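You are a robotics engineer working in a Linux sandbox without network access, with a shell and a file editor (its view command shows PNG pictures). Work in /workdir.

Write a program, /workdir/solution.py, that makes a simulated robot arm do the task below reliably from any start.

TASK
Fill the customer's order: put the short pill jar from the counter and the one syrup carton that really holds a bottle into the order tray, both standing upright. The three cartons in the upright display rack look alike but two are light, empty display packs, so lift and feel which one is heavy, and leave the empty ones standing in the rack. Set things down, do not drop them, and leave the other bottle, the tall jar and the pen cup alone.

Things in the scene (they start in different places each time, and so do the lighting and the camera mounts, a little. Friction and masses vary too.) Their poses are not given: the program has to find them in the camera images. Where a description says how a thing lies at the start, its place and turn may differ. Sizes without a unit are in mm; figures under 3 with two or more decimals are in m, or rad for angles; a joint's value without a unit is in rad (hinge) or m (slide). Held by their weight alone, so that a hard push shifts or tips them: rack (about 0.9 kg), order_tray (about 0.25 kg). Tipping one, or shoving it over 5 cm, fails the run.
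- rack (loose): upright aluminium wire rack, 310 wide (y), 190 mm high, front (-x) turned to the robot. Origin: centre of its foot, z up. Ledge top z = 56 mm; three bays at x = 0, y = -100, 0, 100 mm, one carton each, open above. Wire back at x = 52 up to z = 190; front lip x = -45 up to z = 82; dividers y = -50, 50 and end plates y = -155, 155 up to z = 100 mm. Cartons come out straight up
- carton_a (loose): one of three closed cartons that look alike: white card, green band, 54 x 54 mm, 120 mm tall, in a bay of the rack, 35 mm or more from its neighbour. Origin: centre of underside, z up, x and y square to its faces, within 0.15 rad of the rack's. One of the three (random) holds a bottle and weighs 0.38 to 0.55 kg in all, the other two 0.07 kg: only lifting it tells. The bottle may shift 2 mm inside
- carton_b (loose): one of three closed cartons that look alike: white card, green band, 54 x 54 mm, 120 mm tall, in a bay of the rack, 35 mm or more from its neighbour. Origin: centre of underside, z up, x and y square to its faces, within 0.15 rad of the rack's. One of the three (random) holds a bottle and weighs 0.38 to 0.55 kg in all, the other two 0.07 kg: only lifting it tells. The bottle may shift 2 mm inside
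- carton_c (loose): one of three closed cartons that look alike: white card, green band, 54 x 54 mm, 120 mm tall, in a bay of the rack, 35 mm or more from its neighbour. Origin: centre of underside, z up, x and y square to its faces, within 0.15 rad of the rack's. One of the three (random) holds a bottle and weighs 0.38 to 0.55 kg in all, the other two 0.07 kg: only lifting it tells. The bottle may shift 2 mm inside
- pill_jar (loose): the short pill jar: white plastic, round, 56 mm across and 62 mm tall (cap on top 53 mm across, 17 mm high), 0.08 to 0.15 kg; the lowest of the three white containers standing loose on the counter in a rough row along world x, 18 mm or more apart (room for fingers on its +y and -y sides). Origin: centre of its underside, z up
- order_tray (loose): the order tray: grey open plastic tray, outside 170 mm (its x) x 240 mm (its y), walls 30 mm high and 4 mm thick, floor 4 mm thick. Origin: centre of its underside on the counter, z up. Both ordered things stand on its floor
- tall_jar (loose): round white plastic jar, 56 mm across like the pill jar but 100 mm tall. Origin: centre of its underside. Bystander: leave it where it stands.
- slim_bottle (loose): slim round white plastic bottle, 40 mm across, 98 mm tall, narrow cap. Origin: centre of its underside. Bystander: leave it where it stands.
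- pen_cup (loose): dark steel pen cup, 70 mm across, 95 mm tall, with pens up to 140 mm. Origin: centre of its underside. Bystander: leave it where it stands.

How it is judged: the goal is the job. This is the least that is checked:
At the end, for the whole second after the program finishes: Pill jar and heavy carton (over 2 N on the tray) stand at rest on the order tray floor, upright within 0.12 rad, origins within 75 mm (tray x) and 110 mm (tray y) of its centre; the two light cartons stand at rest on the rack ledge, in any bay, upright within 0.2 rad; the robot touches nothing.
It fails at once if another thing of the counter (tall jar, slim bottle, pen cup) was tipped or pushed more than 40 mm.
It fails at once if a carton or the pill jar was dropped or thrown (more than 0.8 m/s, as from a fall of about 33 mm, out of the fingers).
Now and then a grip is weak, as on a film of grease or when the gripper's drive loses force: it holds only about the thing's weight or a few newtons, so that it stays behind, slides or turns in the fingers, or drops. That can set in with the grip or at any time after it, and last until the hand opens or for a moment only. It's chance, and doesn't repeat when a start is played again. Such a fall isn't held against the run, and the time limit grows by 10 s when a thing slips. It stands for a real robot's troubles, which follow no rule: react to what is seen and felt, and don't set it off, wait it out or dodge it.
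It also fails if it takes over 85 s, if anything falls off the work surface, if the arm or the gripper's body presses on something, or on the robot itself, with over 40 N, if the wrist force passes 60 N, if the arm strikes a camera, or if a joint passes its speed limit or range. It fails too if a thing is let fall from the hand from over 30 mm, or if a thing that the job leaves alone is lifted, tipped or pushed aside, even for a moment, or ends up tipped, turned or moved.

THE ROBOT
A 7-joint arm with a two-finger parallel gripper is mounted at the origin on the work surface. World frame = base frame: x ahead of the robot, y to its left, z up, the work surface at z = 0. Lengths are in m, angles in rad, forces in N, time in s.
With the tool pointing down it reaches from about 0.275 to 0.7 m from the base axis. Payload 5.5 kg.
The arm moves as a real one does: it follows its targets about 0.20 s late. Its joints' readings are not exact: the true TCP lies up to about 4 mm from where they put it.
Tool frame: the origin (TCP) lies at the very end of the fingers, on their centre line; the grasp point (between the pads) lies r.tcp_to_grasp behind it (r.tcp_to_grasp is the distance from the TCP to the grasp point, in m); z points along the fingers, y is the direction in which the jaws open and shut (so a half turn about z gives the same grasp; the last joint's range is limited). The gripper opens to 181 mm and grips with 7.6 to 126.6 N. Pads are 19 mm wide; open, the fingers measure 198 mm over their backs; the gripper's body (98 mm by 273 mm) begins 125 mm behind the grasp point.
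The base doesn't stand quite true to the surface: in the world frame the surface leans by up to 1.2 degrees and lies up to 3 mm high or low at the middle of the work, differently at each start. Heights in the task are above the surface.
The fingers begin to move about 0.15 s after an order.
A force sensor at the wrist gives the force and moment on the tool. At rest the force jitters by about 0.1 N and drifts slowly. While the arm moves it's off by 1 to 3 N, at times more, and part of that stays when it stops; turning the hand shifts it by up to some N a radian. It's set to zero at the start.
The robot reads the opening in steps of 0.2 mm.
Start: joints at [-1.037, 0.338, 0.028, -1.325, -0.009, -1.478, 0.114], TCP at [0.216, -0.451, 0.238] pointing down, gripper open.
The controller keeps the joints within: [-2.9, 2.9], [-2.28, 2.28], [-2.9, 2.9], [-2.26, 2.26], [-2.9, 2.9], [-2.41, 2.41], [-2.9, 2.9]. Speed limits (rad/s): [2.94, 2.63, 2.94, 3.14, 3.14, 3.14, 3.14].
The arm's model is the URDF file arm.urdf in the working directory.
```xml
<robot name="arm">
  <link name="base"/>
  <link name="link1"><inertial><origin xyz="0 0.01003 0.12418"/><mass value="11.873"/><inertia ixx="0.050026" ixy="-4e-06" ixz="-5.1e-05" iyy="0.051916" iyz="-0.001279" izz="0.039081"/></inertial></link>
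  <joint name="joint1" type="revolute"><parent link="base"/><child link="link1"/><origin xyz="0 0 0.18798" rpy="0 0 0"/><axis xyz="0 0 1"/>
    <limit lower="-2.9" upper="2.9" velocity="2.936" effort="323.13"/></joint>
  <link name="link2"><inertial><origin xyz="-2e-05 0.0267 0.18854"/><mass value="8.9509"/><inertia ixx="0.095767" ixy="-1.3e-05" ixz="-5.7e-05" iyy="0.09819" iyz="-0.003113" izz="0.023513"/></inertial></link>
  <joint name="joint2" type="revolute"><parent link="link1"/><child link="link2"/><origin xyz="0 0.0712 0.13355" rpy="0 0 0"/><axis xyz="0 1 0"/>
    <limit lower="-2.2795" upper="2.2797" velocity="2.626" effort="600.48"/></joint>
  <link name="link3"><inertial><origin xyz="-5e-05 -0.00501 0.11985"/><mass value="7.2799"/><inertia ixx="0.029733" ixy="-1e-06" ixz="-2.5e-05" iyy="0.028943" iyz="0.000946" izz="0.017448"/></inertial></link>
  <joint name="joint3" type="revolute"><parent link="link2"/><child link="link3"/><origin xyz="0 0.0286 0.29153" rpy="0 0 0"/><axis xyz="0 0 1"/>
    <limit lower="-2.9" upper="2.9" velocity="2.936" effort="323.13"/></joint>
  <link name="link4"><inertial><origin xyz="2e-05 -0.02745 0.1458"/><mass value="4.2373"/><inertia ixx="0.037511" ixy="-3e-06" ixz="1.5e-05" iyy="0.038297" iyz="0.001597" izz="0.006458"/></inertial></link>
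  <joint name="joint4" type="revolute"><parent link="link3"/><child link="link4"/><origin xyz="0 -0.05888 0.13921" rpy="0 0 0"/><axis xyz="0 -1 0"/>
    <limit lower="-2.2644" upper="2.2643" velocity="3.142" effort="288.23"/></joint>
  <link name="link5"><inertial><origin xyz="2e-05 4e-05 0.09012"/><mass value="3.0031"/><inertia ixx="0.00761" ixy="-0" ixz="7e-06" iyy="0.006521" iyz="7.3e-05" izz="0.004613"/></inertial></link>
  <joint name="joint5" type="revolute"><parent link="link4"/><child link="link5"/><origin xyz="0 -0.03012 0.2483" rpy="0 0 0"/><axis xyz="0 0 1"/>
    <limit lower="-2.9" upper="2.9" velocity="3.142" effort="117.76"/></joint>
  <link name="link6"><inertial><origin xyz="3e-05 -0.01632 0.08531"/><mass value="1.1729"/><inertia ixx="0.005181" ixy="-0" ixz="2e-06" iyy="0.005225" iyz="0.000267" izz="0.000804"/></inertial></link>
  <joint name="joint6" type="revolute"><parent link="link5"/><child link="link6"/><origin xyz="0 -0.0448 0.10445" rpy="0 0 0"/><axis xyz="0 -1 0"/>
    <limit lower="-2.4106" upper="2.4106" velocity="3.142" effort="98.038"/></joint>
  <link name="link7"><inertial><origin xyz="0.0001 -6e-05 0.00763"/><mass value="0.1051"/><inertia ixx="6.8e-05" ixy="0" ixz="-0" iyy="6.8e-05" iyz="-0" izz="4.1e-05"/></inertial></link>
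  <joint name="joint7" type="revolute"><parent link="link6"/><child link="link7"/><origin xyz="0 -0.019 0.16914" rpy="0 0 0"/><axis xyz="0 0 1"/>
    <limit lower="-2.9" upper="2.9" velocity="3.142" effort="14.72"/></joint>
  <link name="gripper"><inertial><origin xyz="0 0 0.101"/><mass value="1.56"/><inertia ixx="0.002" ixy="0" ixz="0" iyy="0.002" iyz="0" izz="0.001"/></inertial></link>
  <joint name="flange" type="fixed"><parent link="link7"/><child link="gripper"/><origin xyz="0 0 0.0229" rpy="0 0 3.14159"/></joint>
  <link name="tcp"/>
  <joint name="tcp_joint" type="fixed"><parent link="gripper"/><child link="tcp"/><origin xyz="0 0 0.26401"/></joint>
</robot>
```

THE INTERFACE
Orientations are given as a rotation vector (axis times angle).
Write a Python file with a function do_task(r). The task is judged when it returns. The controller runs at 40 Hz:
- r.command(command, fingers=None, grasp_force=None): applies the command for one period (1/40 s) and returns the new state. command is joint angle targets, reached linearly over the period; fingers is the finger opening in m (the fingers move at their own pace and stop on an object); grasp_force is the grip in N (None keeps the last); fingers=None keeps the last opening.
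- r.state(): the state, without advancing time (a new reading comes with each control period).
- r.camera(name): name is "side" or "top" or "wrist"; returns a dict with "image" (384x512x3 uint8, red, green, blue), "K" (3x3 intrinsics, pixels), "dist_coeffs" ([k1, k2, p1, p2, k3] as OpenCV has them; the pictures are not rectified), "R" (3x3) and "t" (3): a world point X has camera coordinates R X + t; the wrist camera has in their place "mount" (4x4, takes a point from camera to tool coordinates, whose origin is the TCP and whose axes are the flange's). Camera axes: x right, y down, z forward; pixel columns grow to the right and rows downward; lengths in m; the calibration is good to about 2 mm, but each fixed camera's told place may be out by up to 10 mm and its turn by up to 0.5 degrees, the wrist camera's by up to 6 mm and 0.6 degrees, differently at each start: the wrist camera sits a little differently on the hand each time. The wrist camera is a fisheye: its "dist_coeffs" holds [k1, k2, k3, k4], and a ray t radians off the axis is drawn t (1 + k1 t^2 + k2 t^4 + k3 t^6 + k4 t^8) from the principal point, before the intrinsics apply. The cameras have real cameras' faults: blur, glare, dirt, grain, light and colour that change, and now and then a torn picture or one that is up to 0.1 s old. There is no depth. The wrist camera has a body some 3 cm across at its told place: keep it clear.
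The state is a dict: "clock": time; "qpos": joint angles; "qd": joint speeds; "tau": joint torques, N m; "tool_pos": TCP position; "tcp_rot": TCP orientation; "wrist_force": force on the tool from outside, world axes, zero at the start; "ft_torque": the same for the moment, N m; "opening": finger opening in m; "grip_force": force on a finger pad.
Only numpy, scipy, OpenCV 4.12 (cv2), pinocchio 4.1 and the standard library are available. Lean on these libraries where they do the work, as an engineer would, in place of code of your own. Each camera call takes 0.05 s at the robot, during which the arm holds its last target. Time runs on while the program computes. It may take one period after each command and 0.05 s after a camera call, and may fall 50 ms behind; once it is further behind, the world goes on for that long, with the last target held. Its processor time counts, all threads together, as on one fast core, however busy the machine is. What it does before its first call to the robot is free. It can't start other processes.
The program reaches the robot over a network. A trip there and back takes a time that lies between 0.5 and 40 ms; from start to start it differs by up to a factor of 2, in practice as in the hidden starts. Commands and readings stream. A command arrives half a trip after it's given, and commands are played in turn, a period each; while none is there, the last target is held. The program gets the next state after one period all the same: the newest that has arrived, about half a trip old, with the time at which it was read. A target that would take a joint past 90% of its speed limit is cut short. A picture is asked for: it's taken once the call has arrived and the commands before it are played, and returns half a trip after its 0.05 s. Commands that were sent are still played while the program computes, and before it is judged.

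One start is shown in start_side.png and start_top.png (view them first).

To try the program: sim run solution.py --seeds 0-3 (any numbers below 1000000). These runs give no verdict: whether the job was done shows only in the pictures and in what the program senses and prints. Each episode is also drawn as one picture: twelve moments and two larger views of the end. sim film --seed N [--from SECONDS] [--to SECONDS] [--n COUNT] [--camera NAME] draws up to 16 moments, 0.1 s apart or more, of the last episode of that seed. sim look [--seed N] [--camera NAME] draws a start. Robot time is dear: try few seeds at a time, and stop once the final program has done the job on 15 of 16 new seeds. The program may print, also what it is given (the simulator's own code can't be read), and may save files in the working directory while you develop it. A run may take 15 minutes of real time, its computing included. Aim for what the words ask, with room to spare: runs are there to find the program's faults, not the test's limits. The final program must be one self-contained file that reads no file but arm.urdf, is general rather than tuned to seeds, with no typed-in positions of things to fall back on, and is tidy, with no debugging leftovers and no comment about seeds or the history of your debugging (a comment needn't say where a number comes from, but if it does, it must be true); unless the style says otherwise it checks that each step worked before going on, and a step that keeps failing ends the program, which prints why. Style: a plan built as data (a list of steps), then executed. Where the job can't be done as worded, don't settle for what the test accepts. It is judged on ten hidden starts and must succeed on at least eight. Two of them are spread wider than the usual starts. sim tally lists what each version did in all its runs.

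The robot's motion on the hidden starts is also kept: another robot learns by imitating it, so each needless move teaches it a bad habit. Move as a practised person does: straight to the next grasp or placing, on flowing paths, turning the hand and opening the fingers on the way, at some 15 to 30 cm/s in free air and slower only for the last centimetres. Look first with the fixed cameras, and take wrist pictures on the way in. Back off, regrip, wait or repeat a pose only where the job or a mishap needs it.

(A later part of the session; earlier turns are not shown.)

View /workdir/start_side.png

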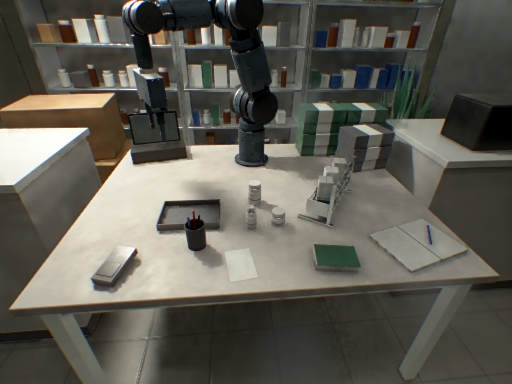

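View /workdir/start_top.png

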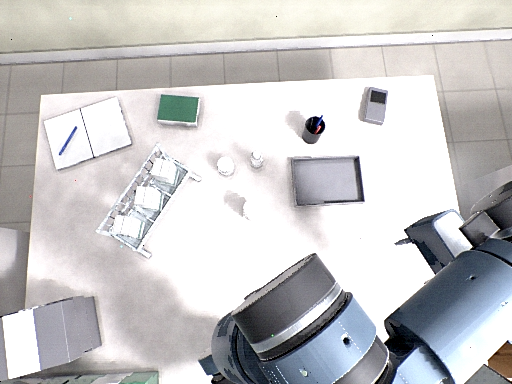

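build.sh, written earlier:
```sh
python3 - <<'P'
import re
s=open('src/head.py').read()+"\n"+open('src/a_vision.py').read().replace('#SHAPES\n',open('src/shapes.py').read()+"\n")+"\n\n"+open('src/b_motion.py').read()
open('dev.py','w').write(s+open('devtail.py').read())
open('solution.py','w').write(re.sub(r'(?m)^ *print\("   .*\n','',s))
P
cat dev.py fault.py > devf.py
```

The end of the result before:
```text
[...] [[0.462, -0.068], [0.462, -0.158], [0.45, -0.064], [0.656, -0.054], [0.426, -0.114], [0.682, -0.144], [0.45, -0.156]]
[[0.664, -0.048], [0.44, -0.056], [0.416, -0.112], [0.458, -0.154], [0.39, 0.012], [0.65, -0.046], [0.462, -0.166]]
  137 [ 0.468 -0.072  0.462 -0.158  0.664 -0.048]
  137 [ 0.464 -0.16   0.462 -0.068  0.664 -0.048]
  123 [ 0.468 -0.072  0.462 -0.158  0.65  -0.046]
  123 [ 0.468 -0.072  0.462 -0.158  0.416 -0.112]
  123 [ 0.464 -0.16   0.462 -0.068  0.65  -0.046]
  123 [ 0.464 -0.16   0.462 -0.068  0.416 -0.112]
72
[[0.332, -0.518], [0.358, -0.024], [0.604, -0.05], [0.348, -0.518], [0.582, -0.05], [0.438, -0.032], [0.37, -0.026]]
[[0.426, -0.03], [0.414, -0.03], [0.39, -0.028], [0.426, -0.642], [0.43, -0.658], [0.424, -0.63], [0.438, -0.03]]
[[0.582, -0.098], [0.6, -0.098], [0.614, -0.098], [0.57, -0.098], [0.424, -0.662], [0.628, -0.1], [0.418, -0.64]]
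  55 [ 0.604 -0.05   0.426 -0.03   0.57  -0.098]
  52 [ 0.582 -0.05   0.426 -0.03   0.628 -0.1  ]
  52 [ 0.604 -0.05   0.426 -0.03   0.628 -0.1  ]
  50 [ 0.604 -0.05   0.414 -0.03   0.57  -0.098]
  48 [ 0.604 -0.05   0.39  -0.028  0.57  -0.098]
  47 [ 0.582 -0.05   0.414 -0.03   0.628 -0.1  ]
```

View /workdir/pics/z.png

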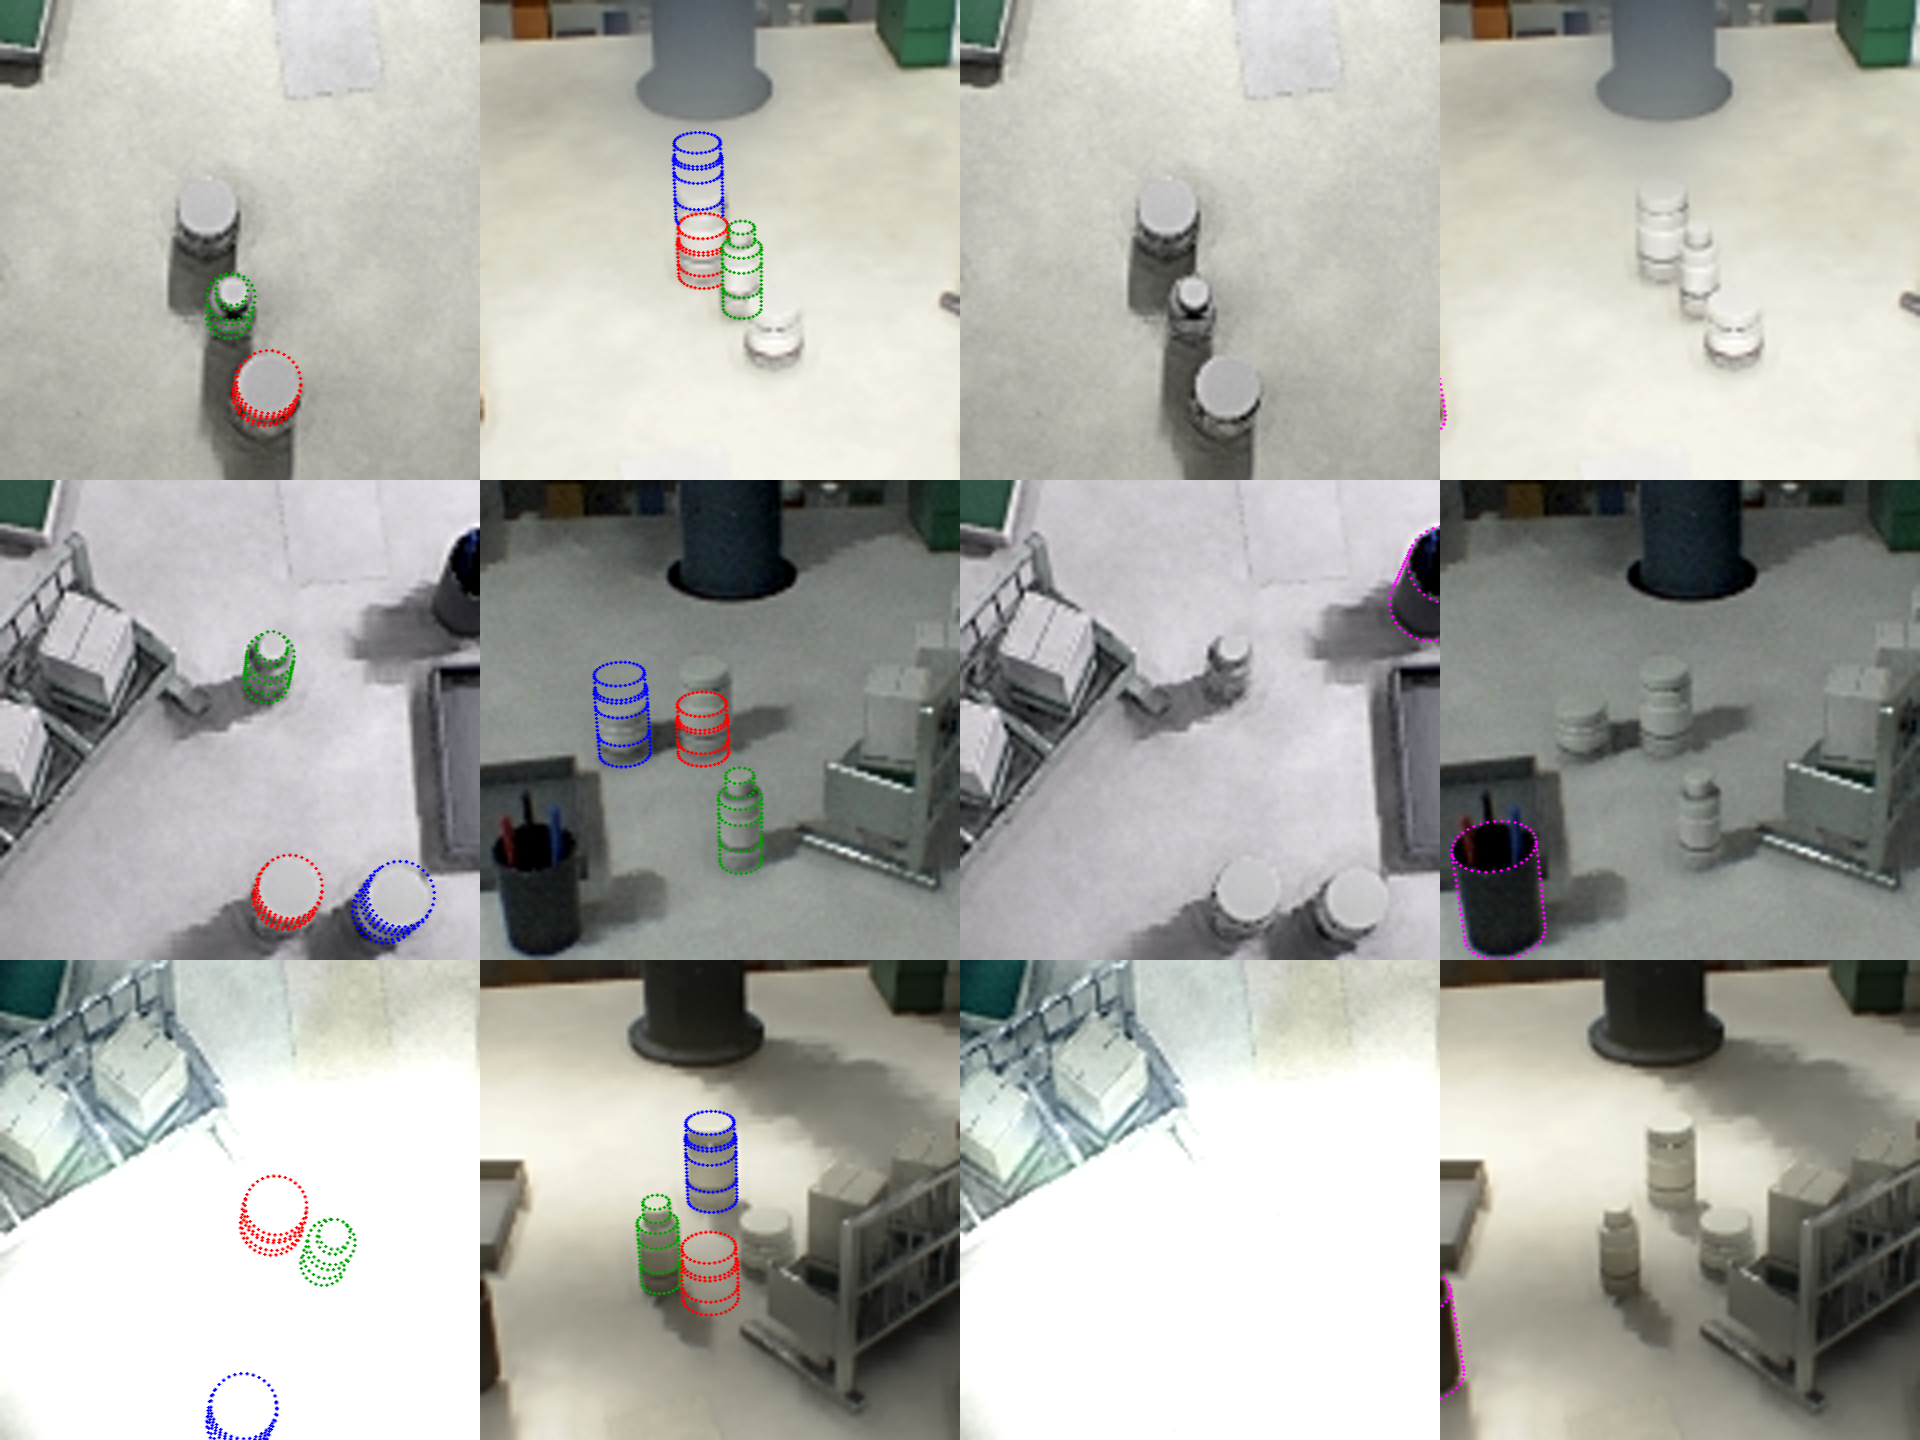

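```bash
cd /workdir && python3 - <<'E'
from ed import Ed
with Ed('src/a_vision.py') as e:
    e.rep('''            value = view.response(pixel[None], normal[None], polarity, 0.5)[0] - 0.05
''','''            value = view.response(pixel + shifts[:, None], normal[None], polarity, 0.5) - 0.05
''')
    e.rep('''                evidence[k, i].append(value * (owner == n))
''','''                shift = np.argmax(value[:, owner == n].sum(1) - PEN * np.abs(shifts) ** 2)
                evidence[k, i].append(value[shift] * (owner == n))
''')
    e.rep('''        """The places, one per white container, that together explain the most edges, as they hide each other."""
        shapes = list(JARS.values())
''','''        """The places, one per white container, that together explain the most edges, as they hide each other.
        Each outline may be a little off in each picture."""
        shapes, shifts = list(JARS.values()), grid(*[np.linspace(-1.5, 1.5, 5)] * 2) @ (1, 1j)
''')
E
sh build.sh; cat > tj4.py <<'E'
from tj import *
from multiprocessing import Pool
import itertools,inspect,textwrap
src=textwrap.dedent(inspect.getsource(S.Scene.best_row)).replace("    best = max(","    self.options=options; self.table=[(total(c),[o[i][:2] for o,i in zip(options,c)]) for c in itertools.product(*[range(len(o)) for o in options])]\n    best = max(")
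exec(src,S.__dict__); S.Scene.best_row=S.best_row
S.PEN=1
def marg(sc):
    o=[]
    for S.PEN in (1e3,4,2,1,0):
        sc.best_row(sc.views,sc.options)
        T=sorted(sc.table,key=lambda x:-x[0]); b=T[0]; alt=next(t for t in T if np.linalg.norm(t[1][0]-b[1][0])>.02)
        o.append((b[0]-alt[0],*b[1][0]))
    S.PEN=1
    return np.array(o)
def one(f):
    if 'logs' in f:
        sc=replay(f[5:-4])[0]; sc.find_jars()
    else:
        sc=S.Scene(pickle.load(open(f,'rb')),np.eye(4)); sc.survey()
    return marg(sc)
for F in (sorted(glob.glob('data/p_*')),sorted(glob.glob('logs/*'))[10:-1]):
    R=np.array(Pool(4).map(one,F))
    for i,r in enumerate(R):
        if r[:,0].min()<18 or np.ptp(r[:,1:],axis=0).max()>.02: print(i,r[:,0].round(),r[:,1:].round(2).tolist())
    print(np.percentile(R[:,:,0],[5,25,50],axis=0))
E
python3 tj4.py
```

```text
1 [16. 16. 14. 14. 14.] [[0.67, -0.12], [0.67, -0.12], [0.67, -0.12], [0.67, -0.12], [0.67, -0.12]]
6 [22. 17. 16. 16. 16.] [[0.57, -0.1], [0.57, -0.1], [0.57, -0.1], [0.57, -0.1], [0.57, -0.1]]
11 [5. 5. 5. 5. 6.] [[0.57, 0.02], [0.57, 0.02], [0.57, 0.02], [0.57, 0.02], [0.57, 0.02]]
14 [18. 15. 13. 12.  9.] [[0.53, 0.05], [0.53, 0.05], [0.53, 0.05], [0.53, 0.05], [0.53, 0.05]]
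24 [27. 23. 17. 17. 17.] [[0.5, -0.09], [0.5, -0.09], [0.5, -0.09], [0.5, -0.09], [0.5, -0.09]]
25 [15. 15.  3.  3.  3.] [[0.65, -0.05], [0.65, -0.05], [0.63, -0.05], [0.63, -0.05], [0.63, -0.05]]
26 [29. 17. 14. 13. 13.] [[0.55, 0.04], [0.55, 0.04], [0.55, 0.04], [0.54, 0.04], [0.54, 0.04]]
29 [3. 6. 6. 6. 4.] [[0.48, -0.05], [0.48, -0.05], [0.48, -0.05], [0.48, -0.05], [0.48, -0.05]]
31 [12. 10. 10.  8.  8.] [[0.68, -0.09], [0.68, -0.09], [0.68, -0.09], [0.68, -0.09], [0.68, -0.09]]
32 [21. 21. 18. 18. 16.] [[0.63, -0.05], [0.63, -0.05], [0.63, -0.05], [0.63, -0.05], [0.63, -0.05]]
40 [24. 20. 20. 17. 15.] [[0.67, 0.03], [0.67, 0.03], [0.67, 0.03], [0.67, 0.03], [0.67, 0.03]]
43 [27. 19. 13. 16. 17.] [[0.59, -0.15], [0.57, -0.15], [0.57, -0.15], [0.57, -0.15], [0.57, -0.15]]
49 [5. 4. 4. 4. 4.] [[0.46, -0.16], [0.46, -0.16], [0.46, -0.16], [0.46, -0.16], [0.46, -0.16]]
51 [6. 2. 4. 4. 4.] [[0.55, 0.06], [0.44, -0.05], [0.44, -0.05], [0.44, -0.05], [0.44, -0.05]]
55 [20. 16. 16. 15. 15.] [[0.49, -0.09], [0.49, -0.09], [0.49, -0.09], [0.49, -0.09], [0.49, -0.09]]
57 [26. 21. 15. 15. 15.] [[0.67, -0.11], [0.67, -0.11], [0.67, -0.11], [0.67, -0.11], [0.67, -0.11]]
61 [17. 11.  7.  8.  8.] [[0.52, 0.02], [0.52, 0.02], [0.52, 0.02], [0.52, 0.02], [0.52, 0.02]]
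69 [18. 18. 17. 13. 15.] [[0.68, 0.03], [0.68, 0.03], [0.68, 0.03], [0.68, 0.03], [0.68, 0.03]]
72 [ 4.  8.  8.  8. 10.] [[0.6, -0.05], [0.6, -0.05], [0.6, -0.05], [0.6, -0.05], [0.6, -0.05]]
[[ 6.035  7.521  5.691  5.643  5.265]
 [23.012 19.672 19.046 18.013 17.131]
 [30.892 29.685 28.345 26.638 26.654]]
[[51.938 50.097 47.584 41.16  41.164]
 [83.179 74.113 64.722 60.693 60.115]
 [92.544 81.877 77.586 76.325 75.823]]
```

```bash
cd /workdir && python3 - <<'E'
from ed import Ed
with Ed('src/a_vision.py') as e:
    e.rep('''            value = view.response(pixel + shifts[:, None], normal[None], polarity, 0.5) - 0.05
''','''            value = view.response(pixel[None], normal[None], polarity, 0.5)[0] - 0.05
''')
    e.rep('''                shift = np.argmax(value[:, owner == n].sum(1) - PEN * np.abs(shifts) ** 2)
                evidence[k, i].append(value[shift] * (owner == n))
''','''                evidence[k, i].append(value * (owner == n))
''')
    e.rep('''as they hide each other.
        Each outline may be a little off in each picture."""
        shapes, shifts = list(JARS.values()), grid(*[np.linspace(-1.5, 1.5, 5)] * 2) @ (1, 1j)
''','''as they hide each other."""
        shapes = list(JARS.values())
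''')
E
sh build.sh; grep -c PEN\\b solution.py; ls pics | grep -c '_2[0-4][0-9].png'; python3 - <<'E'
import glob,cv2,pickle,numpy as np
F=sorted(glob.glob('data/p_*')); films=glob.glob('pics/film_*_2[0-4][0-9].png')
def e(a):
    a=cv2.resize(a.mean(2).astype(np.float32),(200,150),interpolation=cv2.INTER_AREA); a=a-cv2.GaussianBlur(a,(0,0),4); return a/np.linalg.norm(a)
E={f:e(cv2.imread(f)[675:,600:]) for f in films}
for i in (29,49,51,71):
    a=e(pickle.load(open(F[i],'rb'))['top'][0]['image']); print(i,sorted([(round(float((a*b).sum()),2),f) for f,b in E.items()])[-2:])
E
```

```text
0
0
29 []
49 []
51 []
71 []
```

```bash
cd /workdir && ls -t pics | head -20; ls -l --time-style=full-iso data | sed -n '26,75p' | awk '{print NR+23,$7,$9}' | sed -n '1,10p;22,32p'; for s in 204 205 206 207 224 225 226 227; do sim look --seed $s --camera side; done
```

```text
z.png
s2.png
t2.png
s1.png
t1.png
s0.png
t0.png
z2.png
film_69_103.png
film_68_103.png
film_68_102.png
film_68_101.png
film_68_100.png
film_64_11.png
film_63_18.png
film_63_17.png
film_63_16.png
film_63_15.png
film_63_14.png
film_63_13.png
24 06:45:59.682790816 p_1799217959682303.pkl
25 06:45:59.749975944 p_1799217959749440.pkl
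26 06:45:59.906790806 p_1799217959909266.pkl
27 06:46:00.728710814 p_1799217960728171.pkl
28 06:46:09.905392676 p_1799217969904812.pkl
29 06:46:10.463818639 p_1799217970463388.pkl
30 06:46:10.662790323 p_1799217970661879.pkl
31 06:46:12.175243212 p_1799217972174787.pkl
32 06:46:19.210789939 p_1799217979210137.pkl
33 06:46:21.391207620 p_1799217981390695.pkl
45 06:46:57.422788223 p_1799218017421784.pkl
46 06:46:57.562788217 p_1799218017558096.pkl
47 06:46:59.578788126 p_1799218019576968.pkl
48 06:47:08.158787741 p_1799218028157515.pkl
49 06:47:09.315158143 p_1799218029314611.pkl
50 06:47:09.530787680 p_1799218029527758.pkl
51 06:47:12.433278421 p_1799218032432637.pkl
52 06:47:20.764704169 p_1799218040764057.pkl
53 06:47:21.706787133 p_1799218041696772.pkl
54 06:47:21.718787132 p_1799218041717372.pkl
55 06:47:25.104257422 p_1799218045103704.pkl
picture: /workdir/pics/look_9.png
picture: /workdir/pics/look_10.png
picture: /workdir/pics/look_11.png
picture: /workdir/pics/look_12.png
picture: /workdir/pics/look_13.png
picture: /workdir/pics/look_14.png
picture: /workdir/pics/look_15.png
picture: /workdir/pics/look_16.png
```

```bash
cd /workdir && python3 - <<'E'
import glob,cv2,pickle,numpy as np
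F=sorted(glob.glob('data/p_*'))
def e(a):
    a=cv2.resize(a.mean(2).astype(np.float32),(256,192),interpolation=cv2.INTER_AREA)[65:135,50:200]; a=a-cv2.GaussianBlur(a,(0,0),4); return a/np.linalg.norm(a)
E={s:e(cv2.imread('pics/look_%d.png'%k)) for k,s in zip(range(9,17),(204,205,206,207,224,225,226,227))}
for i in (29,49,51):
    a=e(pickle.load(open(F[i],'rb'))['side'][0]['image']); print(i,sorted([(round(float((a*b).sum()),2),f) for f,b in E.items()])[-2:])
E
```

```text
29 [(0.41, 207), (1.0, 205)]
49 [(0.4, 206), (1.0, 226)]
51 [(0.36, 205), (1.0, 227)]
```

```bash
cd /workdir && sim run dev.py --seeds 103,205,226,227 > run_x.txt 2>&1; grep -v "slip?\|doubt\|inside" run_x.txt | cut -c1-150; python3 fe.py 103 205 226 227
```

View /workdir/pics/z.png

```text
seed 103: ran (21.07 s, 1.17 s of it while the program computed)
  peaks (forces smoothed over 0.04 s; joint_speed as a share of its limit): {'wrist_N': 19.72, 'joint_speed': 0.24}
  printed:
       grasp right carton [0.   0.   0.04] 0.024 room 0.0150
       look 2.93 {'tray': 0.57, 'cup': 0.48, 'pill jar': 0.44, 'tall jar': 0.23, 'slim bottle': 0.38}
       look 3.62 {'fingers': 0.51, 'rack': 0.41, 'pill jar': 0.28, 'tall jar': 0.35, 'slim bottle': 0.36}
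       look 4.29 {'fingers': 0.54, 'rack': 0.42}
       look 4.58 {'fingers': 0.56, 'rack': 0.46}
       look 5.83 {'right carton': 0.4}
       look 7.21 {}
    the right carton weighs 4.1 N
       place [ 0.    -0.06   0.393]
       look 8.17 {}
       look 10.32 {}
       touch 12.07 [-0.0002 -0.0002 -0.001 ] [-2.3  2.  20.3]
       grasp pill jar [0.2  0.   0.04] 0.024 room 0.0259
       look 13.98 {'fingers': 0.51, 'pill jar': 0.36, 'tall jar': 0.32, 'slim bottle': 0.29}
       look 14.27 {'fingers': 0.41, 'pill jar': 0.35, 'tall jar': 0.26, 'slim bottle': 0.22}
       look 15.47 {'pill jar': 0.36}
       place [0.    0.045 0.   ]
       touch 18.25 [0.0004 0.0002 0.0052] [-0.2  2.7  9.2]
       look 19.66 {'fingers': 0.37}
       inspect [0.5  0.59 0.46 0.54]
    the order is filled
    LOG 218522415
seed 205: ran (34.97 s, 1.24 s of it while the program computed)
  peaks (forces smoothed over 0.04 s; joint_speed as a share of its limit): {'wrist_N': 24.04, 'joint_speed': 0.26}
  printed:
       grasp right carton [0.   0.   0.06] 0.024 room 0.0143
       look 2.99 {'tray': 0.69, 'cup': 0.56, 'pill jar': 0.53, 'tall jar': 0.06, 'slim bottle': 0.34}
       look 3.68 {'fingers': 0.52, 'rack': 0.41, 'pill jar': 0.28, 'tall jar': 0.0, 'slim bottle': 0.27}
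       look 4.33 {'fingers': 0.55, 'rack': 0.36}
       look 4.66 {'fingers': 0.55, 'rack': 0.52}
       look 6.02 {'right carton': 0.51}
       look 7.41 {}
    the right carton weighs 0.8 N
       touch 8.48 [ 0.0001  0.0001 -0.0001] [-0.3  0.5  5.2]
       grasp middle carton [0.   0.   0.06] 0.024 room 0.0136
       look 10.07 {'fingers': 0.5, 'rack': 0.42}
       look 11.50 {'middle carton': 0.48}
       look 12.59 {}
    the middle carton weighs 0.6 N
       touch 13.64 [ 0.      0.0003 -0.0001] [-0.8  0.2  6. ]
       grasp left carton [0.   0.   0.04] 0.024 room 0.0172
       look 15.23 {'fingers': 0.53, 'rack': 0.46}
       look 16.50 {'left carton': 0.45}
       look 17.59 {}
    the left carton weighs 4.6 N
       place [ 0.   -0.06  0.  ]
       look 18.73 {}
       look 21.99 {}
       touch 23.62 [ 0.     -0.0002  0.0007] [ 4.4  0.6 14.1]
       grasp pill jar [0.   0.   0.04] 0.024 room 0.0360
       look 26.50 {'fingers': 0.52, 'pill jar': 0.37, 'tall jar': 0.0, 'slim bottle': 0.42}
       look 26.78 {'fingers': 0.52, 'pill jar': 0.41, 'tall jar': 0.0, 'slim bottle': 0.59}
       look 27.99 {'pill jar': 0.37}
       place [0.    0.045 0.   ]
       touch 32.09 [0.0004 0.0002 0.0003] [ 0.3  4.  18.6]
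       look 33.52 {'fingers': 0.42}
       inspect [0.56 0.58 0.54 0.58]
    the order is filled
    LOG 218540048
seed 226: ran (26.53 s, 1.47 s of it while the program computed)
  peaks (forces smoothed over 0.04 s; joint_speed as a share of its limit): {'wrist_N': 21.21, 'joint_speed': 0.44}
  printed:
       grasp right carton [0.   0.   0.06] 0.024 room 0.0151
       look 2.83 {'tray': 0.53, 'cup': 0.47, 'pill jar': 0.35, 'tall jar': 0.3, 'slim bottle': 0.22}
       look 3.55 {'fingers': 0.53, 'rack': 0.39, 'pill jar': 0.3, 'tall jar': 0.23, 'slim bottle': 0.32}
       look 4.19 {'fingers': 0.56, 'rack': 0.37}
       look 4.58 {'fingers': 0.57, 'rack': 0.51}
       look 5.99 {'right carton': 0.47}
       look 7.32 {}
    the right carton weighs 0.4 N
       touch 8.42 [ 0.0002  0.     -0.0002] [-1.2  0.3 16.1]
       grasp middle carton [0.   0.   0.04] 0.024 room 0.0145
       look 10.06 {'fingers': 0.59, 'rack': 0.41}
       look 11.32 {'middle carton': 0.53}
       look 12.39 {}
    the middle carton weighs 4.7 N
       place [ 0.    -0.06   0.393]
       look 13.48 {}
       look 15.30 {}
       touch 17.07 [ 0.0005  0.0003 -0.002 ] [ 2.9  5.7 15.4]
       grasp pill jar [5.89 0.   0.04] 0.024 room 0.0172
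       look 18.97 {'fingers': 0.55, 'pill jar': 0.31, 'tall jar': 0.34, 'slim bottle': 0.3}
       look 19.28 {'fingers': 0.57, 'pill jar': 0.47, 'tall jar': 0.32, 'slim bottle': 0.31}
       look 20.55 {'pill jar': 0.42}
       place [0.    0.045 5.89 ]
       touch 23.65 [-0.     -0.0001 -0.0016] [-1.1  3.  15.5]
       look 25.12 {'fingers': 0.46}
       inspect [0.66 0.54 0.69 0.39]
    the order is filled
    LOG 218522509
seed 227: ran (34.35 s, 1.63 s of it while the program computed)
  peaks (forces smoothed over 0.04 s; joint_speed as a share of its limit): {'wrist_N': 15.45, 'joint_speed': 0.25}
  printed:
       grasp right carton [0.   0.   0.04] 0.024 room 0.0118
       look 3.23 {'tray': 0.48, 'cup': 0.4, 'pill jar': 0.24, 'tall jar': 0.24, 'slim bottle': 0.19}
       look 3.92 {'fingers': 0.42, 'rack': 0.26, 'pill jar': 0.27, 'tall jar': 0.29, 'slim bottle': 0.21}
       look 4.58 {'fingers': 0.45, 'rack': 0.22}
       look 4.87 {'fingers': 0.48, 'rack': 0.34}
       look 6.17 {'right carton': 0.12}
       look 7.67 {}
    the right carton weighs 0.8 N
       touch 8.77 [ 0.0002  0.0001 -0.0002] [-2.3 -0.6 15.7]
       grasp middle carton [0.   0.   0.06] 0.024 room 0.0145
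       look 10.36 {'fingers': 0.44, 'rack': 0.31}
       look 11.82 {'middle carton': 0.15}
       look 12.87 {}
    the middle carton weighs 0.4 N
       touch 13.92 [-0.0001  0.0003 -0.0001] [-1.5 -1.5 14. ]
       grasp left carton [0.   0.   0.06] 0.024 room 0.0144
       look 15.53 {'fingers': 0.43, 'rack': 0.27}
       look 16.96 {'left carton': 0.18}
       look 18.04 {}
    the left carton weighs 4.0 N
       place [ 0.    -0.06   0.393]
       look 19.18 {}
       look 21.83 {}
       touch 23.81 [-0.0003 -0.0002 -0.0051] [-0.3  0.4 -4.3]
       grasp pill jar [0.2  0.   0.04] 0.024 room 0.0360
       look 26.30 {'fingers': 0.48, 'pill jar': 0.23, 'tall jar': 0.0, 'slim bottle': 0.2}
       look 26.59 {'fingers': 0.44, 'pill jar': 0.27, 'tall jar': 0.0, 'slim bottle': 0.23}
       look 27.86 {'pill jar': 0.26}
       place [0.    0.045 0.   ]
       touch 31.46 [ 0.0002  0.0002 -0.003 ] [-1.8  2.6 15.3]
       look 32.92 {'fingers': 0.26}
       inspect [0.56 0.48 0.5  0.56]
    the order is filled
    LOG 218533742
seed 103 drawn, picture: /workdir/pics/film_121_103.png
seed 205 drawn, picture: /workdir/pics/film_121_205.png
seed 226 drawn, picture: /workdir/pics/film_121_226.png
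seed 227 drawn, picture: /workdir/pics/film_121_227.png
4 run
```

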